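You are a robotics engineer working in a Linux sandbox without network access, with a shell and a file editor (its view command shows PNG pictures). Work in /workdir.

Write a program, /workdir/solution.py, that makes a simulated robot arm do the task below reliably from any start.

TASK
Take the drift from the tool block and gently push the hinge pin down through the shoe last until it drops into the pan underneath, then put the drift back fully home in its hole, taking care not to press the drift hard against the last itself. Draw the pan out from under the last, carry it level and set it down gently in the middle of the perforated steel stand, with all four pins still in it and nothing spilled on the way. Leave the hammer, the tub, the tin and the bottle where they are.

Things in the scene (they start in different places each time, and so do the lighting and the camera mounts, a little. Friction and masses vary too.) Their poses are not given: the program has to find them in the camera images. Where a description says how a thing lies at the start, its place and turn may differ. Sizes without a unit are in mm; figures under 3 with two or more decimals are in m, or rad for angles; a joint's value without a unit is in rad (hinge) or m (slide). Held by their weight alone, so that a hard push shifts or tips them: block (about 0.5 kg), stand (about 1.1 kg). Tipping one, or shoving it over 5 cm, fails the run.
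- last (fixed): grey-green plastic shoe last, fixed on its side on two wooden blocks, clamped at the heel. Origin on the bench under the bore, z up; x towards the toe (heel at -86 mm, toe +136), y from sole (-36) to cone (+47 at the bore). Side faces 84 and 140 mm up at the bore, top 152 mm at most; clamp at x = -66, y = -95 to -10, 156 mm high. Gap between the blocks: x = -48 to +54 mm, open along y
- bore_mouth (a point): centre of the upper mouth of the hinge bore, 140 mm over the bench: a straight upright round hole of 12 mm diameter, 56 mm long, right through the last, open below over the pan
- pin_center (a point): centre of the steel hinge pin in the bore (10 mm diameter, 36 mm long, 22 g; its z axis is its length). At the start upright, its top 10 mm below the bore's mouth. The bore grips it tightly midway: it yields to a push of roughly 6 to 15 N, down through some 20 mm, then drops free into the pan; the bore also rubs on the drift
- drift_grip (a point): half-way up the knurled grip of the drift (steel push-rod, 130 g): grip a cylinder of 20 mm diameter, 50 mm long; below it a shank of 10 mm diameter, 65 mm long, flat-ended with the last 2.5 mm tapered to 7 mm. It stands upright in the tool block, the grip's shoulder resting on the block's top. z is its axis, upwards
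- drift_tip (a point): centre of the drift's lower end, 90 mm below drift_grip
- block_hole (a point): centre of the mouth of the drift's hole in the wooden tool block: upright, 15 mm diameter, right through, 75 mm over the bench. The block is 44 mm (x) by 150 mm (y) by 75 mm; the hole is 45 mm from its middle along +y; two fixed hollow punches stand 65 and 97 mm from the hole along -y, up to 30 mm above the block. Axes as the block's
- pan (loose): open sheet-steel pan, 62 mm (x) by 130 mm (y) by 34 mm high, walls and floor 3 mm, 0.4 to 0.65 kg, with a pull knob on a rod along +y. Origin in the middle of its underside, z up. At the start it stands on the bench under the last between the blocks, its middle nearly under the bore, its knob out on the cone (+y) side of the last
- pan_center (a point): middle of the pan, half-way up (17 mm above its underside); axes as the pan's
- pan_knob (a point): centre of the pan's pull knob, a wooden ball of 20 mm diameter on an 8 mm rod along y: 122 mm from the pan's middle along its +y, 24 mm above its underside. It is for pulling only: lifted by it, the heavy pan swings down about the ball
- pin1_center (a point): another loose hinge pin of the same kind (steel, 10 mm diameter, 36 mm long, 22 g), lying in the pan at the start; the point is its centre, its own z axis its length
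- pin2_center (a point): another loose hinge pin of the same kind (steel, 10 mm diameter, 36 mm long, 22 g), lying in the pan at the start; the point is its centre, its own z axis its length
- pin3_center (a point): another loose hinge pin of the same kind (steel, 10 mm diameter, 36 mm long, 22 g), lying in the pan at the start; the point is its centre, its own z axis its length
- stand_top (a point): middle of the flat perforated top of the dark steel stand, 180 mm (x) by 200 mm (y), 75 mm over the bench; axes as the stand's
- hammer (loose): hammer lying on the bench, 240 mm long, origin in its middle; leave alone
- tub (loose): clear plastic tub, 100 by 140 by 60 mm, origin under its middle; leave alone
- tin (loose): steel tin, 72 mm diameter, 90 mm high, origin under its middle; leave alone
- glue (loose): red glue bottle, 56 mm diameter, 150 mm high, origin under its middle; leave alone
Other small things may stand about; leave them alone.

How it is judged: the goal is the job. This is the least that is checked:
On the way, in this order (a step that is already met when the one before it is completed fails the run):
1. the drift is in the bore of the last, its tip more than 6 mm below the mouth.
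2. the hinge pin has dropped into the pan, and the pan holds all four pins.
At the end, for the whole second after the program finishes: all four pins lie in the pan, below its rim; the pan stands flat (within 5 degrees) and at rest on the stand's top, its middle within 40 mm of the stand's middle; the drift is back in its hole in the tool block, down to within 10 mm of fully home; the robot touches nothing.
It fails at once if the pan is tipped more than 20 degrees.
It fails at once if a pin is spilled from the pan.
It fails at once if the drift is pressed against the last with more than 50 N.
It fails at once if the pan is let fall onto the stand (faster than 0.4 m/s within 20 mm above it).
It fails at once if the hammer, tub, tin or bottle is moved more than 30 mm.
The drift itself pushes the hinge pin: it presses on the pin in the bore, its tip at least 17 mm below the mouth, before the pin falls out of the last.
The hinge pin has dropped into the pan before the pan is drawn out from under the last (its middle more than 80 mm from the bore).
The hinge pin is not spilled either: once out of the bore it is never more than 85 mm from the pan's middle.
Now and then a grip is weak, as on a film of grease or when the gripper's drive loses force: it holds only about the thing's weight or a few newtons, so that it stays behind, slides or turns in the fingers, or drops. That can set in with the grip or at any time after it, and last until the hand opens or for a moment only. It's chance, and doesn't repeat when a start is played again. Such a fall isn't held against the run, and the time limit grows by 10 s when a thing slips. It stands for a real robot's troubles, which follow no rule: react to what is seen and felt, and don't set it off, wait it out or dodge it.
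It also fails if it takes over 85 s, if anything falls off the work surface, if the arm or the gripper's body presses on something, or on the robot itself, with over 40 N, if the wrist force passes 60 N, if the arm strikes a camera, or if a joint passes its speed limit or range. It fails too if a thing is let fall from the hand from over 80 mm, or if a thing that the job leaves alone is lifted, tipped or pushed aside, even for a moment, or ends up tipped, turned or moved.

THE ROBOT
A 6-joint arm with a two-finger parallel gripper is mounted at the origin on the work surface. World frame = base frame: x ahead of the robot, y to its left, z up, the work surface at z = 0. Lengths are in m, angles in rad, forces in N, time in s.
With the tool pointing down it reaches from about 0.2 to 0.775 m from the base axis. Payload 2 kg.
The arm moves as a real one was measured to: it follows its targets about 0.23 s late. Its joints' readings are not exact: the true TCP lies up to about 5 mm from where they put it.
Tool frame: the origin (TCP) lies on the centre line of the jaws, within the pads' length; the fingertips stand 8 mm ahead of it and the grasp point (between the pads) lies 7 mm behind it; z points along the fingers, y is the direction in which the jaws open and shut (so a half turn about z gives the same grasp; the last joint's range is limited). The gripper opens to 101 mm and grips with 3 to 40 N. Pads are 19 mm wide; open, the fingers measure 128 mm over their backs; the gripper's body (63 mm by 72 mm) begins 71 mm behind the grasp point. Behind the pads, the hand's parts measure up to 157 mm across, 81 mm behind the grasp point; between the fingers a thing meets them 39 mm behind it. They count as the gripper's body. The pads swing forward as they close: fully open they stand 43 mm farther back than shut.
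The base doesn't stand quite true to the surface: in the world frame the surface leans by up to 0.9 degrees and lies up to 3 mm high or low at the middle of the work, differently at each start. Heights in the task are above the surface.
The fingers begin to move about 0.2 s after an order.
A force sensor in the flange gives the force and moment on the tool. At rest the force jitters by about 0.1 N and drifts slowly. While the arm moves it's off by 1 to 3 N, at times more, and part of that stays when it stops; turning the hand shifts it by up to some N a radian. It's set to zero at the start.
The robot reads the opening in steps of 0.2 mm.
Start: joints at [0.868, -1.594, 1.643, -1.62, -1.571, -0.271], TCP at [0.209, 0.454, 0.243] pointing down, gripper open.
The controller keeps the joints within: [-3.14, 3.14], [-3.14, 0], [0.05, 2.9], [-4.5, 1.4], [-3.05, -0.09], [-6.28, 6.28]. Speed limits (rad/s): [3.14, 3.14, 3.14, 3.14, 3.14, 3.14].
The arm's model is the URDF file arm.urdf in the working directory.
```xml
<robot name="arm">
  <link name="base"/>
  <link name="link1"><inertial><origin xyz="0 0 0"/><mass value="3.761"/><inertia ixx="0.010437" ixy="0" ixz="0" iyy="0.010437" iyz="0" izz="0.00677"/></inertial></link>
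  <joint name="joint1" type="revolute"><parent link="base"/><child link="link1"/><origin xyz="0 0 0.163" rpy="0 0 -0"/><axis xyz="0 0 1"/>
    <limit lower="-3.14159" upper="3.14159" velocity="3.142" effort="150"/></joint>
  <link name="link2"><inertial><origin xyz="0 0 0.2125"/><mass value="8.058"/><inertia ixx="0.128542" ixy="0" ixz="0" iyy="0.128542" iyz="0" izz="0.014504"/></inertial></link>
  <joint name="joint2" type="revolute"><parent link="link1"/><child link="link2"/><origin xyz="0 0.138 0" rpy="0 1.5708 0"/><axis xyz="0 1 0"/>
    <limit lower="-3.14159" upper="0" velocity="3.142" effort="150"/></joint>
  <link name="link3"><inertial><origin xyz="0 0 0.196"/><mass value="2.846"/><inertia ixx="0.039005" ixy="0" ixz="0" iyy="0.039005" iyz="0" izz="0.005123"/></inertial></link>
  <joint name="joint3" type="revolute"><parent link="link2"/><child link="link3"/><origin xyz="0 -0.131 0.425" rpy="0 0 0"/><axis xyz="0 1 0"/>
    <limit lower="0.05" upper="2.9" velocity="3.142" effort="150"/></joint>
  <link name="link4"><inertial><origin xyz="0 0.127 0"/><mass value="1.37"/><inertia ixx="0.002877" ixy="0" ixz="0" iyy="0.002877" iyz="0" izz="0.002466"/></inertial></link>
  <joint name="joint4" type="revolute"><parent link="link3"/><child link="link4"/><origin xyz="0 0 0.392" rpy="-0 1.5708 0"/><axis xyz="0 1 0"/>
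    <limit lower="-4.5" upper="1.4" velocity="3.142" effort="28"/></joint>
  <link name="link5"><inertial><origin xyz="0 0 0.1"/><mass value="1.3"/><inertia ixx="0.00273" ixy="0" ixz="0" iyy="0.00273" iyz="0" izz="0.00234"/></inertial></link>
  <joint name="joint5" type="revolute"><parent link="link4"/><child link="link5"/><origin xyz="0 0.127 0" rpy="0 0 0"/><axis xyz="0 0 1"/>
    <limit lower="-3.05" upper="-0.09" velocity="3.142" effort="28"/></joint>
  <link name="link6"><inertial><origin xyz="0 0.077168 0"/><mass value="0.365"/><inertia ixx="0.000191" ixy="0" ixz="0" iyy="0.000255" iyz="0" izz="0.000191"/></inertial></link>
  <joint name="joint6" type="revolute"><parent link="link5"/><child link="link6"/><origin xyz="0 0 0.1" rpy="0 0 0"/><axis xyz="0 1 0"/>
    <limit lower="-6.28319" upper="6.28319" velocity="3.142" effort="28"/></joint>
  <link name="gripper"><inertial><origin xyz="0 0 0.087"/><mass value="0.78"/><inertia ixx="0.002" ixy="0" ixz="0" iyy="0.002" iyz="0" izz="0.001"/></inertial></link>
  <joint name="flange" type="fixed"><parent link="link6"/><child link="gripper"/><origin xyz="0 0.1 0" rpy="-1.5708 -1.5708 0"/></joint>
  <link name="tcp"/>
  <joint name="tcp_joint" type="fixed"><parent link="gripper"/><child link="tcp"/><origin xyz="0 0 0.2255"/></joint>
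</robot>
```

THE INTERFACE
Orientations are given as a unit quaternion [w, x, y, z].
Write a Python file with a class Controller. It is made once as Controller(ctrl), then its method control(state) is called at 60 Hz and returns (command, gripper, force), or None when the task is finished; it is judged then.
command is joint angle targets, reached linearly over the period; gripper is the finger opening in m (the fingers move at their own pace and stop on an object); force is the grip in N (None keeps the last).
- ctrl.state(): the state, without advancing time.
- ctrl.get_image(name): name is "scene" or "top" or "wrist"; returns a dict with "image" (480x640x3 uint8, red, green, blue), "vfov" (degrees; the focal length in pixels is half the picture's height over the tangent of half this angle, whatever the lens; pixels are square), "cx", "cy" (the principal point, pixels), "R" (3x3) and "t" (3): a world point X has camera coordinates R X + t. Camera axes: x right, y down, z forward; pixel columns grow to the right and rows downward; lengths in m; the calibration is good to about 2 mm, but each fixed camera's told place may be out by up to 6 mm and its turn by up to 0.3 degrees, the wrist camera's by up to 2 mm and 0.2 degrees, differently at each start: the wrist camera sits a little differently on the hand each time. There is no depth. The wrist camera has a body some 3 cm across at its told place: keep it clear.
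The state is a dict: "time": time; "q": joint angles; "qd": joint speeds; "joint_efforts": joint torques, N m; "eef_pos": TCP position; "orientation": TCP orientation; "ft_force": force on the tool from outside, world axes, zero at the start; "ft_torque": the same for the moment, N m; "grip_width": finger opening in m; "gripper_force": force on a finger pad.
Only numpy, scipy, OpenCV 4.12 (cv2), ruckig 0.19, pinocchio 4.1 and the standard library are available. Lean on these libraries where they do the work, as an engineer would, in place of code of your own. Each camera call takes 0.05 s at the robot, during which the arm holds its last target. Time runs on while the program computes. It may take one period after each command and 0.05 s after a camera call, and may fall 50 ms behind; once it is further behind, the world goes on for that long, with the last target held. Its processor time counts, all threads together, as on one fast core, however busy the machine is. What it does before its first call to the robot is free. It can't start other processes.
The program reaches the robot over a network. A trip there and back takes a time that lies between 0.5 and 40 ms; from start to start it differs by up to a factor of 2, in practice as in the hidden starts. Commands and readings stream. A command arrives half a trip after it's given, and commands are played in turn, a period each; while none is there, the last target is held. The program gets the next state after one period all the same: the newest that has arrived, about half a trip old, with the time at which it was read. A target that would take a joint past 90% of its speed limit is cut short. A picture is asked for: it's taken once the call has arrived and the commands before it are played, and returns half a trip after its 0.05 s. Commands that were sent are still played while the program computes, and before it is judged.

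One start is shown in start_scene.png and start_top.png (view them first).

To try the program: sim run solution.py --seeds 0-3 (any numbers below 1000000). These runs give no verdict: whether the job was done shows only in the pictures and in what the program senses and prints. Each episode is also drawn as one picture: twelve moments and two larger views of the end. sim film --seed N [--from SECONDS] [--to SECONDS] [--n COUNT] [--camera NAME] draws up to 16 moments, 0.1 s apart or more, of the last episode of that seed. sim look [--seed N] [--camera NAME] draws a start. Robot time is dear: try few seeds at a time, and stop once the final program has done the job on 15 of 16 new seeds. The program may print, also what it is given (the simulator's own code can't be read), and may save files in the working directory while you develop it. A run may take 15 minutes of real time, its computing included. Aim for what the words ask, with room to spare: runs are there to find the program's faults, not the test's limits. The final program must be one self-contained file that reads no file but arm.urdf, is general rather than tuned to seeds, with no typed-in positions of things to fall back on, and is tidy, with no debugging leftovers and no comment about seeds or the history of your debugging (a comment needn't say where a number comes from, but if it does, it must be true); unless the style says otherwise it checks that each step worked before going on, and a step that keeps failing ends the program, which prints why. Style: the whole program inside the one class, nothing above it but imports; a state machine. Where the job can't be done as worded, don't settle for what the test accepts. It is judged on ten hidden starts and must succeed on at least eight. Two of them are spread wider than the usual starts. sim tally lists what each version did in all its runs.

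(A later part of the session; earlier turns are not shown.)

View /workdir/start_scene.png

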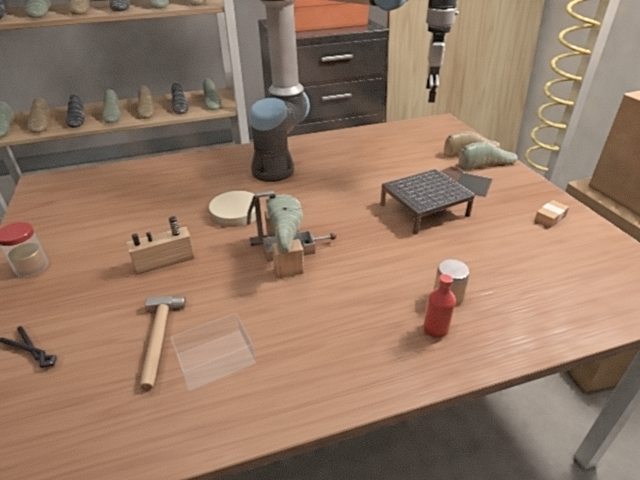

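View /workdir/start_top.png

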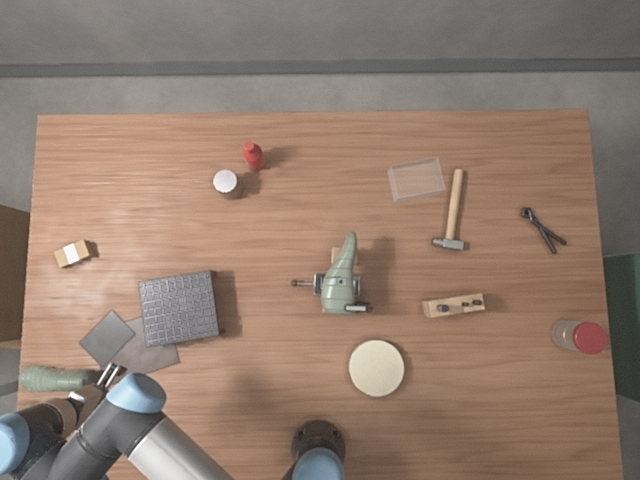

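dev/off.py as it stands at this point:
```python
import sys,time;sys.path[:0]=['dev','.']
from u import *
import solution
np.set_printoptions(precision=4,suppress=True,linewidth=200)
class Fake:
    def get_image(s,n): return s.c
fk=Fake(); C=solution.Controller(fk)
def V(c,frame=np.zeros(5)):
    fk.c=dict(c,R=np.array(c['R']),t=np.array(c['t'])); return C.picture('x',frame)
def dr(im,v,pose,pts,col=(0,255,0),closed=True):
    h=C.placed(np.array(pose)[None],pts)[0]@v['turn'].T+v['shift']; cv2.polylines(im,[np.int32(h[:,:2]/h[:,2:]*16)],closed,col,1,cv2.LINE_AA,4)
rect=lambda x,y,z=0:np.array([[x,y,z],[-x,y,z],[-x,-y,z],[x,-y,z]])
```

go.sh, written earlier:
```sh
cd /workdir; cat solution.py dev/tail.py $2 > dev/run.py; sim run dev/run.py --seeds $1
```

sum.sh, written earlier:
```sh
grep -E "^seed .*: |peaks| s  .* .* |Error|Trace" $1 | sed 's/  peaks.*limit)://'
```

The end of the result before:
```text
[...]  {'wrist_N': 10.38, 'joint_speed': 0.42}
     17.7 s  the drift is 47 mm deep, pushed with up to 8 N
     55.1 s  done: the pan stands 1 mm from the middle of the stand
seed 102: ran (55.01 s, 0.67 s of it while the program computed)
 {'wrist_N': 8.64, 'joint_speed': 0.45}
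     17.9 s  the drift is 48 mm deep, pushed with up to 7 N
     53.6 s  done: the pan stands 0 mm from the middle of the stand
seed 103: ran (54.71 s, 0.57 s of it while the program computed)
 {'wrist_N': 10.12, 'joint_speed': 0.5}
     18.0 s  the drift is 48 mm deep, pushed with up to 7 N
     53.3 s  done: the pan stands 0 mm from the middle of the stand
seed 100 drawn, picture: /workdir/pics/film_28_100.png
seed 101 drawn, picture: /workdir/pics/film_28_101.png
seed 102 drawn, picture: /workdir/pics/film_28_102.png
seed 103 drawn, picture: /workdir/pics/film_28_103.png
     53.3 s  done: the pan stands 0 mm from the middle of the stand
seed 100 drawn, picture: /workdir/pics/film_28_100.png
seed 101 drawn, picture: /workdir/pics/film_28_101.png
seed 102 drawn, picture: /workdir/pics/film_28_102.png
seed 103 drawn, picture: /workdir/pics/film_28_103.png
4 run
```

```bash
cd /workdir; cat > dev/fin.py <<'E'
import sys,glob,cv2,numpy as np,os
ims=[]
for s in sys.argv[1:]:
    im=cv2.imread(max(glob.glob(f'pics/film_*_{s}.png'),key=os.path.getmtime))
    a=cv2.resize(im[675+110:675+350,230:410],None,fx=1.875,fy=1.875,interpolation=2); b=im[675:,600:]
    o=np.hstack([a[:450],b]);cv2.putText(o,s,(5,30),0,1,(0,255,255),2);ims.append(o)
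cv2.imwrite('m.png',np.vstack([np.hstack(ims[i:i+2]) for i in range(0,len(ims),2)]))
E
python3 dev/fin.py 100 101 102 103
```

View /workdir/m.png

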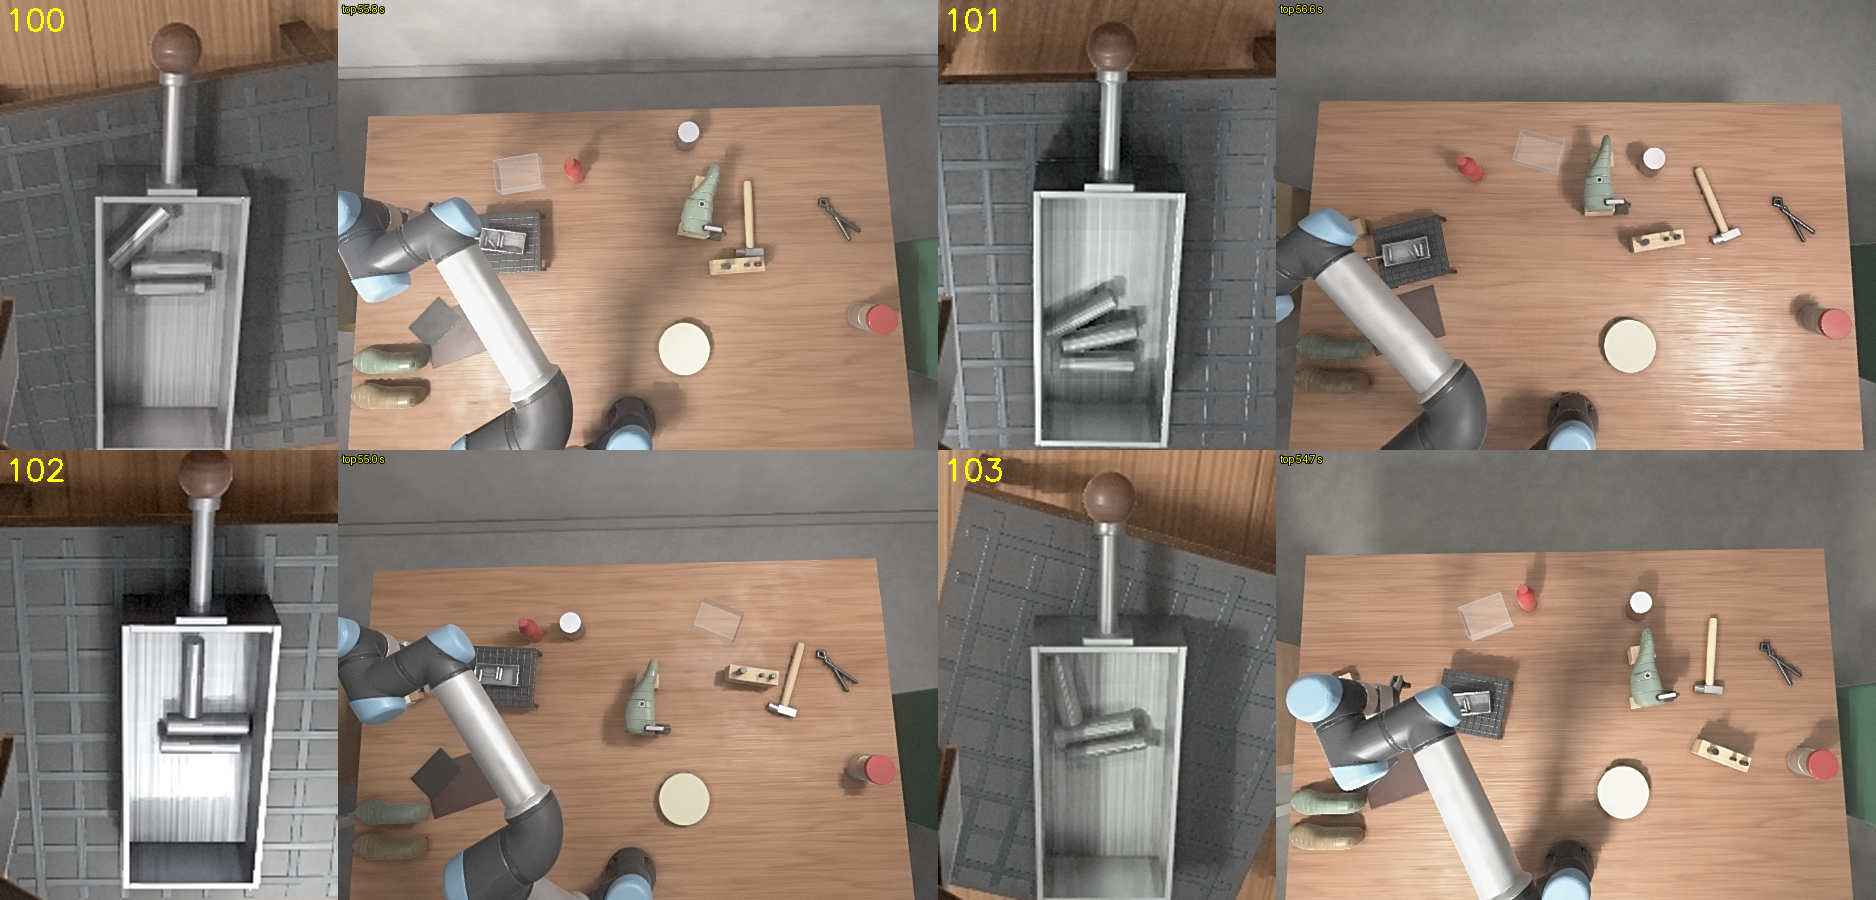

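```bash
cd /workdir; cat > dev/pins.py <<'E'
import sys,re,subprocess,cv2,numpy as np
txt=open(sys.argv[1]).read(); ims=[]
for m in re.finditer(r'seed (\d+): (?:ran|stopped)(.*?)(?=\nseed )',txt,re.S):
    t=re.findall(r'([\d.]+) s  level_pins',m[2])
    if not t: continue
    t=float(t[-1])+.75
    o=subprocess.run(f'sim film --seed {m[1]} --from {t} --to {t+.1} --n 2 --camera wrist',shell=True,capture_output=True,text=True).stdout
    im=cv2.imread(o.split()[-1]); w=im.shape[1]//2 if im.shape[1]>1.5*im.shape[0] else im.shape[1]; k=w/640
    im=cv2.resize(im[int(0*k):int(300*k),int(250*k):int(450*k)],(400,600),interpolation=2);cv2.putText(im,m[1],(5,30),0,1,(0,255,255),2);ims.append(im)
ims+=[ims[0]*0]*(-len(ims)%4)
cv2.imwrite('m2.png',np.vstack([np.hstack(ims[i:i+4]) for i in range(0,len(ims),4)]))
E
python3 dev/pins.py v1.txt
```

View /workdir/m2.png

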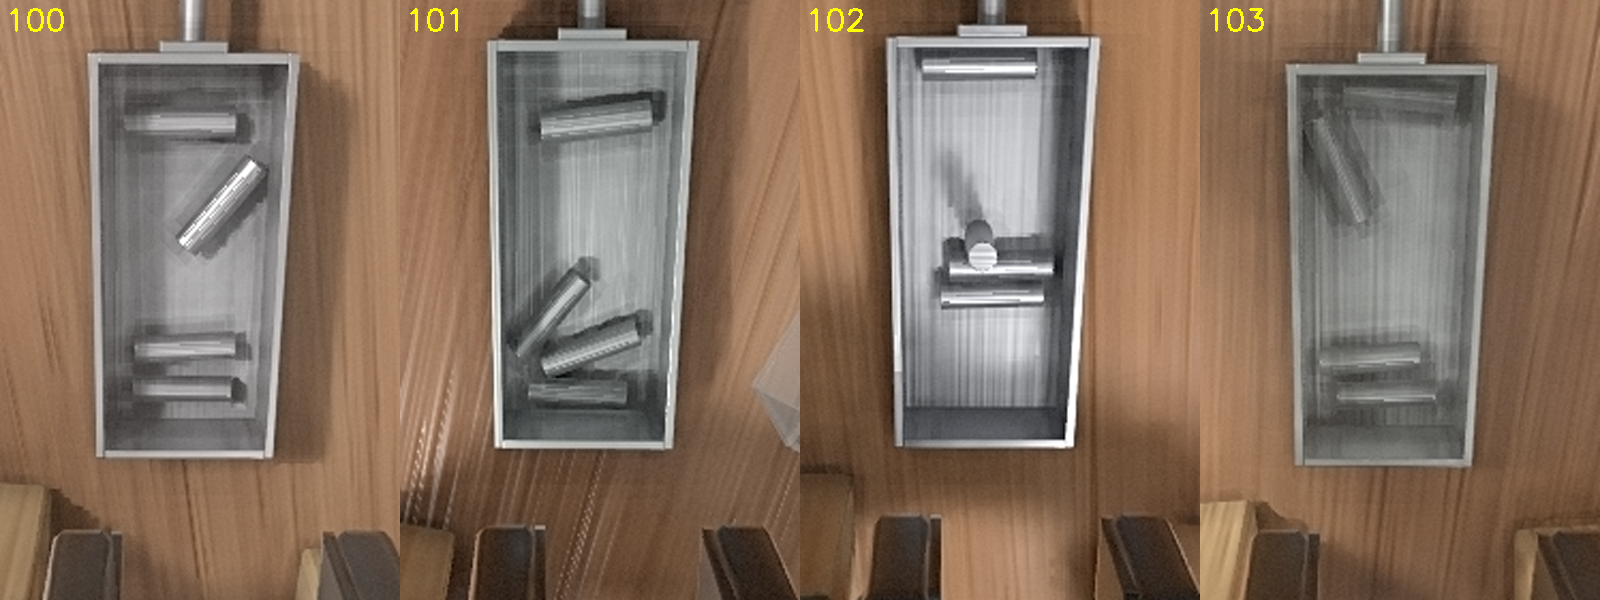

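```bash
cd /workdir; sim run solution.py --seeds 104-109 > v2.txt; bash dev/sum.sh v2.txt; python3 dev/fin.py 104 105 106 107 108 109; python3 dev/pins.py v2.txt
```

View /workdir/m.png

View /workdir/m2.png

```text
seed 104: ran (52.35 s, 0.74 s of it while the program computed)
 {'wrist_N': 9.25, 'joint_speed': 0.45}
     16.8 s  the drift is 48 mm deep, pushed with up to 7 N
     50.9 s  done: the pan stands 0 mm from the middle of the stand
seed 105: ran (56.54 s, 0.89 s of it while the program computed)
 {'wrist_N': 9.46, 'joint_speed': 0.41}
     18.0 s  the drift is 47 mm deep, pushed with up to 8 N
     55.1 s  done: the pan stands 1 mm from the middle of the stand
seed 106: ran (30.99 s, 0.57 s of it while the program computed)
 {'wrist_N': 1.81, 'joint_speed': 0.46}
      5.9 s  the drift is not to be seen standing
     10.3 s  the drift is not to be seen standing
     16.6 s  the drift is not to be seen standing
     23.2 s  the drift is not to be seen standing
     29.6 s  giving up: the drift is not to be seen standing
seed 107: ran (56.21 s, 0.79 s of it while the program computed)
 {'wrist_N': 8.5, 'joint_speed': 0.43}
     18.0 s  the drift is 47 mm deep, pushed with up to 7 N
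     54.8 s  done: the pan stands 1 mm from the middle of the stand
seed 108: ran (53.98 s, 0.68 s of it while the program computed)
 {'wrist_N': 9.69, 'joint_speed': 0.5}
     17.9 s  the drift is 47 mm deep, pushed with up to 7 N
     52.5 s  done: the pan stands 1 mm from the middle of the stand
seed 109: ran (55.86 s, 0.72 s of it while the program computed)
 {'wrist_N': 9.62, 'joint_speed': 0.48}
     17.7 s  the drift is 48 mm deep, pushed with up to 6 N
     54.4 s  done: the pan stands 0 mm from the middle of the stand
seed 104 drawn, picture: /workdir/pics/film_34_104.png
seed 105 drawn, picture: /workdir/pics/film_34_105.png
seed 106 drawn, picture: /workdir/pics/film_34_106.png
seed 107 drawn, picture: /workdir/pics/film_34_107.png
seed 108 drawn, picture: /workdir/pics/film_34_108.png
seed 109 drawn, picture: /workdir/pics/film_34_109.png
```

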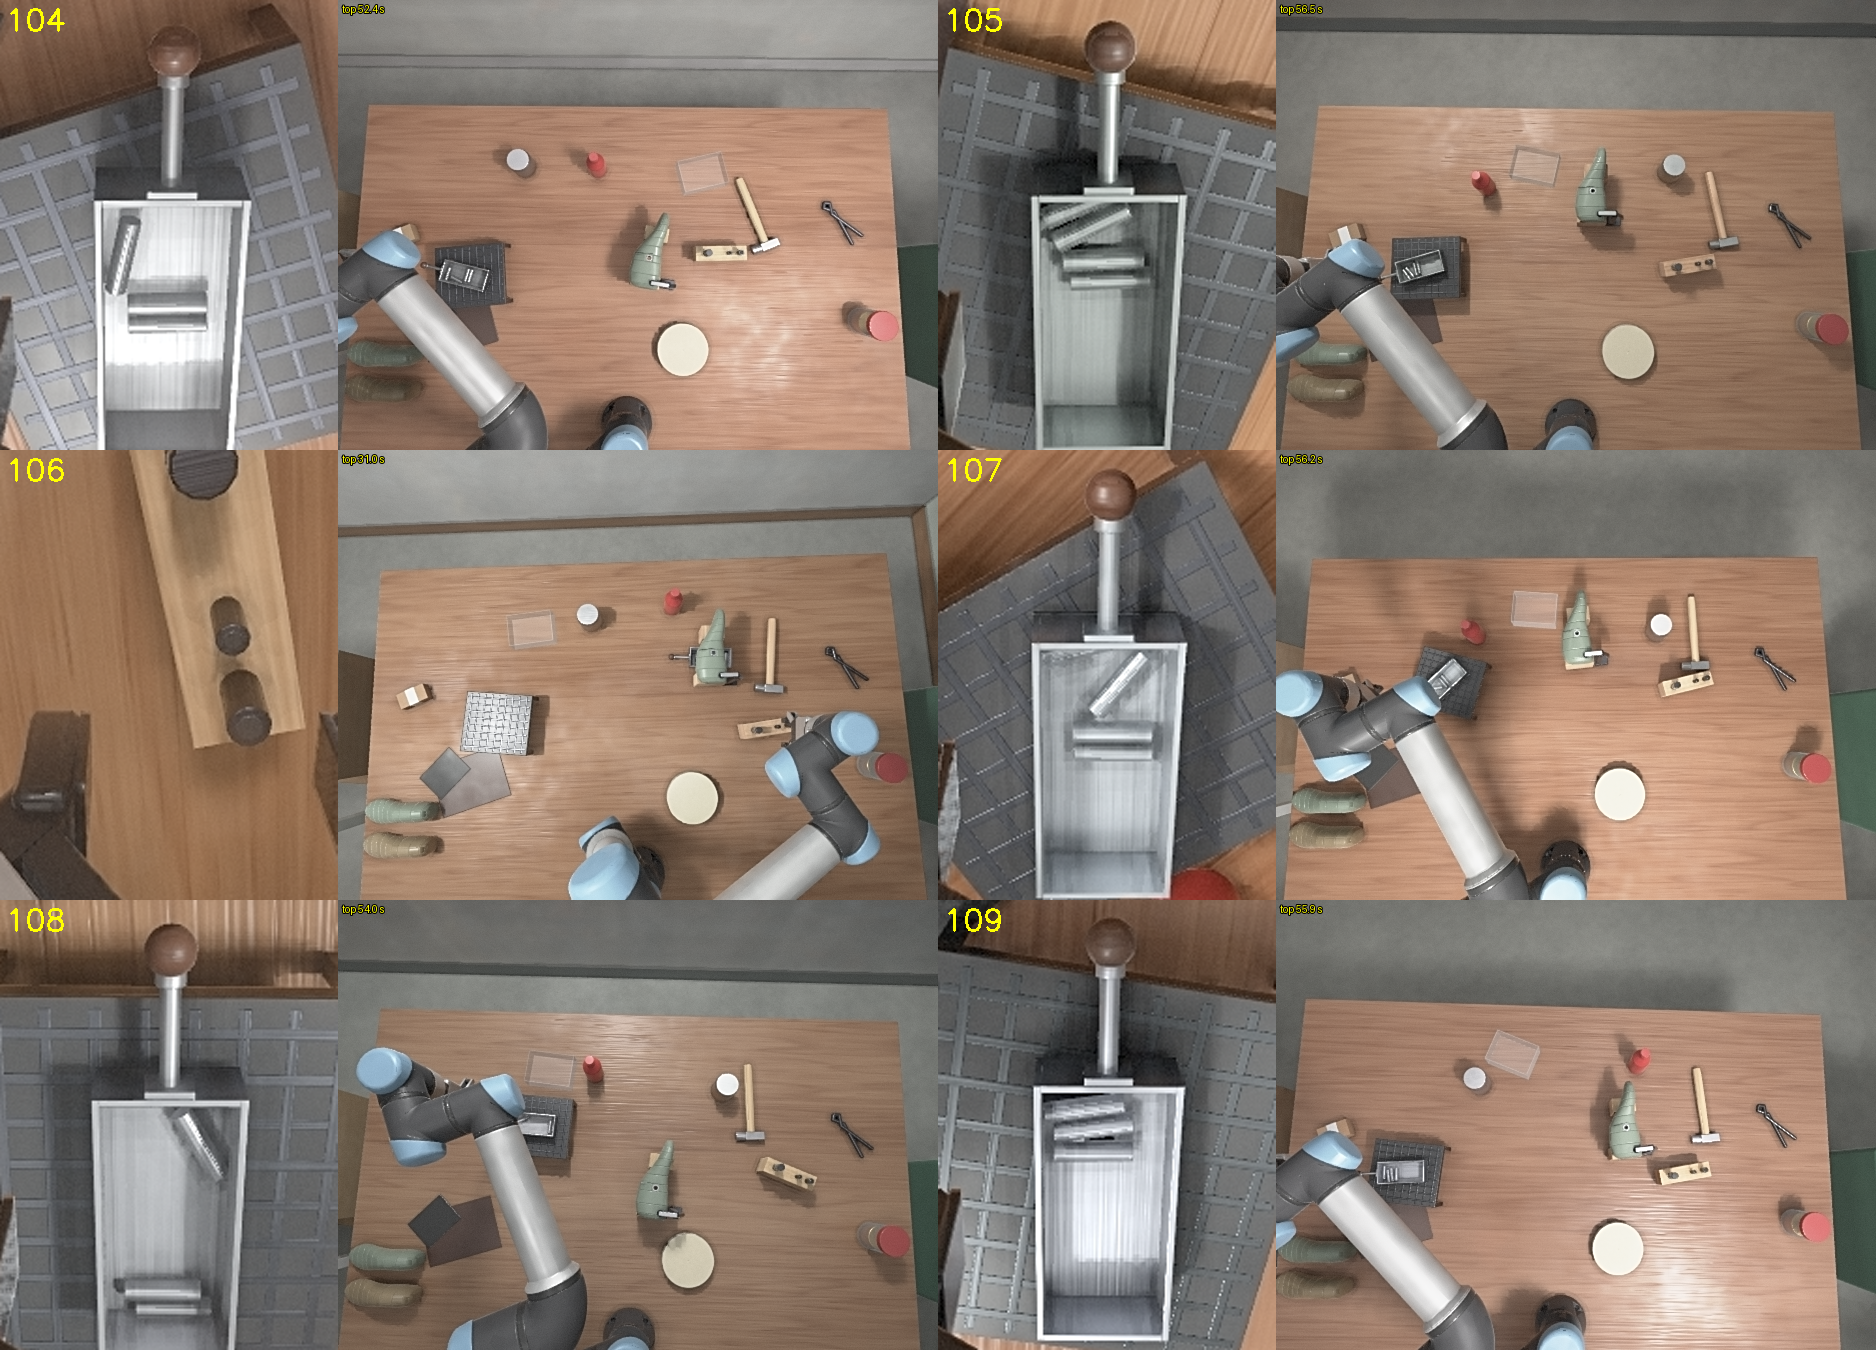

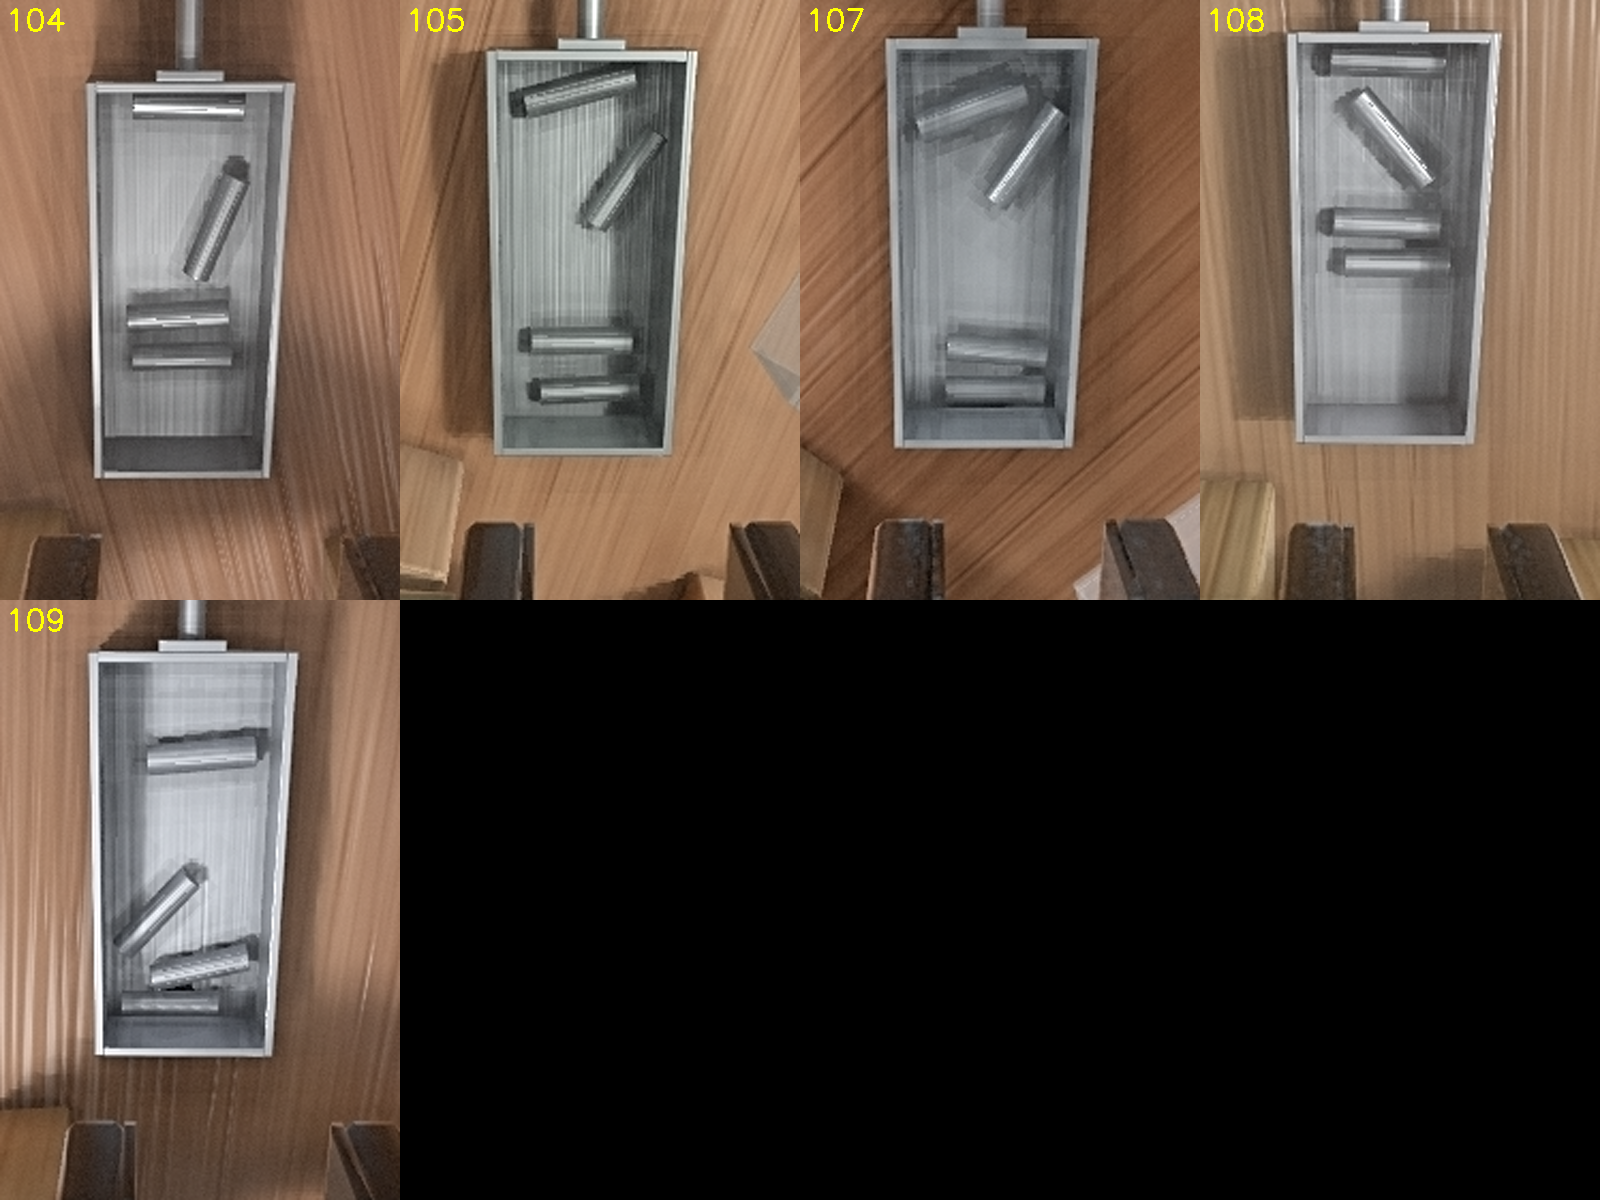

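```bash
cd /workdir; cat > dev/stop.py <<'E'
def stop(s):
    yield
Controller.find_drift=stop; Controller.lift_drift=stop
E
bash dev/go.sh 106 dev/stop.py; cat > dev/t7.py <<'E'
from off import *
import glob
ims=[]
for f in sorted(glob.glob('data/r*.pkl')):
    try: pics,log=pickle.load(open(f,'rb'))
    except Exception: continue
    G=[c for c in pics if c['tag']=='grasp_drift'][:2]
    C.now=G[0]['state'];C.target=np.zeros(5);g=C.compose(C.hand(),np.array([0,-.02,-.07,0,0]));g[4]=0
    vs=[V(c) for c in G];p,sc=C.locate(C.drift_top_model,vs,g,.02,.018,0)
    print(f[-7:-4],round(sc,2),(p-g)[:3],*[np.r_[C.colours(v,p[None],C.ring(.005))[0].mean(0),np.median(v['image'][:250].reshape(-1,3),0)[1:]].round(2) for v in vs])
    for c,v in zip(G,vs):
        h=v['turn']@p[:3]+v['shift'];u,w=(h[:2]/h[2]).astype(int);ims.append(cv2.resize(c['image'][max(w-60,0):w+36,u-48:u+48],(192,192)))
ims+=[ims[0]*0]*(-len(ims)%10)
save('m.png',np.vstack([np.hstack(ims[i:i+10]) for i in range(0,len(ims),10)]))
E
python3 dev/t7.py
```

View /workdir/m.png

```text
seed 106: ran (7.37 s, 0.42 s of it while the program computed)
  peaks (forces smoothed over 0.04 s; joint_speed as a share of its limit): {'wrist_N': 1.76, 'joint_speed': 0.44}
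  printed:
    data/r020.pkl
      0.0 s  survey
      0.0 s  measure_bore
         locate bore_model [ 0.6391 -0.2302  0.1385 -0.0798  0.    ] d [-0.0014  0.0094 -0.0015  0.    ] 0.65
      3.6 s  grasp_drift
         locate drift_top_model [ 0.4164 -0.3505  0.119  -0.0798  0.    ] d [ 0.004  -0.0028 -0.0046  0.    ] 0.43
      6.0 s  the drift is not to be seen standing
      6.0 s  stop
seed 106 drawn, picture: /workdir/pics/film_35_106.png
1 run
000 0.76 [ 0.0045 -0.0024 -0.0037] [ 4.62 -0.04 -0.05  0.59  0.55] [ 4.67 -0.04 -0.05  0.58  0.54]
001 0.8 [ 0.0021 -0.0043 -0.0019] [ 4.58 -0.03 -0.08  0.53  0.46] [ 4.46 -0.03 -0.09  0.53  0.48]
002 0.71 [ 0.0072 -0.003  -0.0007] [ 4.54  0.03 -0.02  0.58  0.46] [ 4.48  0.05 -0.    0.58  0.46]
003 0.81 [ 0.0061  0.0003 -0.0044] [ 4.55 -0.04 -0.07  0.51  0.47] [ 4.53 -0.04 -0.07  0.51  0.47]
004 0.79 [ 0.0025 -0.0044 -0.006 ] [ 4.37 -0.02 -0.09  0.49  0.48] [ 4.46 -0.03 -0.09  0.5   0.48]
005 0.7 [ 0.0072 -0.0031 -0.0009] [ 4.54  0.03 -0.02  0.58  0.46] [ 4.48  0.06 -0.    0.58  0.46]
006 0.8 [ 0.0041 -0.0006 -0.0037] [ 4.5  -0.05 -0.03  0.53  0.53] [ 4.48 -0.05 -0.03  0.54  0.53]
007 0.82 [ 0.0038 -0.0022 -0.0043] [ 4.56 -0.02 -0.05  0.52  0.5 ] [ 4.41 -0.02 -0.06  0.52  0.5 ]
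008 0.86 [ 0.0053 -0.0023  0.0006] [ 4.38 -0.07 -0.06  0.43  0.39] [ 4.17 -0.07 -0.06  0.41  0.38]
009 0.83 [ 0.0032 -0.0005 -0.0019] [ 4.4   0.03 -0.11  0.55  0.55] [ 4.41  0.03 -0.11  0.51  0.53]
010 0.8 [ 0.0043 -0.0052 -0.0081] [ 4.59 -0.06 -0.09  0.5   0.46] [ 4.55 -0.06 -0.09  0.5   0.46]
011 0.81 [ 0.0043 -0.0046 -0.007 ] [ 4.6  -0.06 -0.09  0.5   0.46] [ 4.55 -0.06 -0.09  0.5   0.46]
012 0.64 [ 0.0039 -0.0042 -0.0001] [ 4.65  0.06 -0.02  0.51  0.51] [4.58 0.09 0.   0.51 0.5 ]
013 0.8 [ 0.0038 -0.0045 -0.0009] [ 4.68 -0.07 -0.    0.56  0.53] [ 4.47 -0.06 -0.    0.56  0.53]
014 0.8 [ 0.0038 -0.0022 -0.0015] [ 4.59 -0.01 -0.12  0.5   0.49] [ 4.55 -0.02 -0.12  0.51  0.5 ]
015 0.75 [ 0.0021 -0.007   0.0003] [ 4.92 -0.04 -0.08  0.53  0.47] [ 4.57 -0.05 -0.09  0.53  0.48]
016 0.71 [ 0.0044 -0.0023 -0.002 ] [ 4.6   0.05 -0.06  0.52  0.46] [ 4.57  0.05 -0.05  0.52  0.47]
017 0.74 [ 0.0032 -0.0048 -0.0016] [ 5.01 -0.03 -0.02  0.45  0.38] [ 4.69 -0.01 -0.    0.5   0.44]
018 0.74 [ 0.0032 -0.0048 -0.0016] [ 5.01 -0.03 -0.02  0.45  0.38] [ 4.69 -0.01 -0.    0.5   0.44]
019 0.66 [ 0.0035 -0.001  -0.0017] [ 5.21  0.01 -0.07  0.54  0.49] [ 4.79  0.04 -0.03  0.54  0.5 ]
020 0.43 [ 0.004  -0.003  -0.0054] [4.46 0.2  0.09 0.55 0.56] [ 4.53  0.12 -0.    0.55  0.56]
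```

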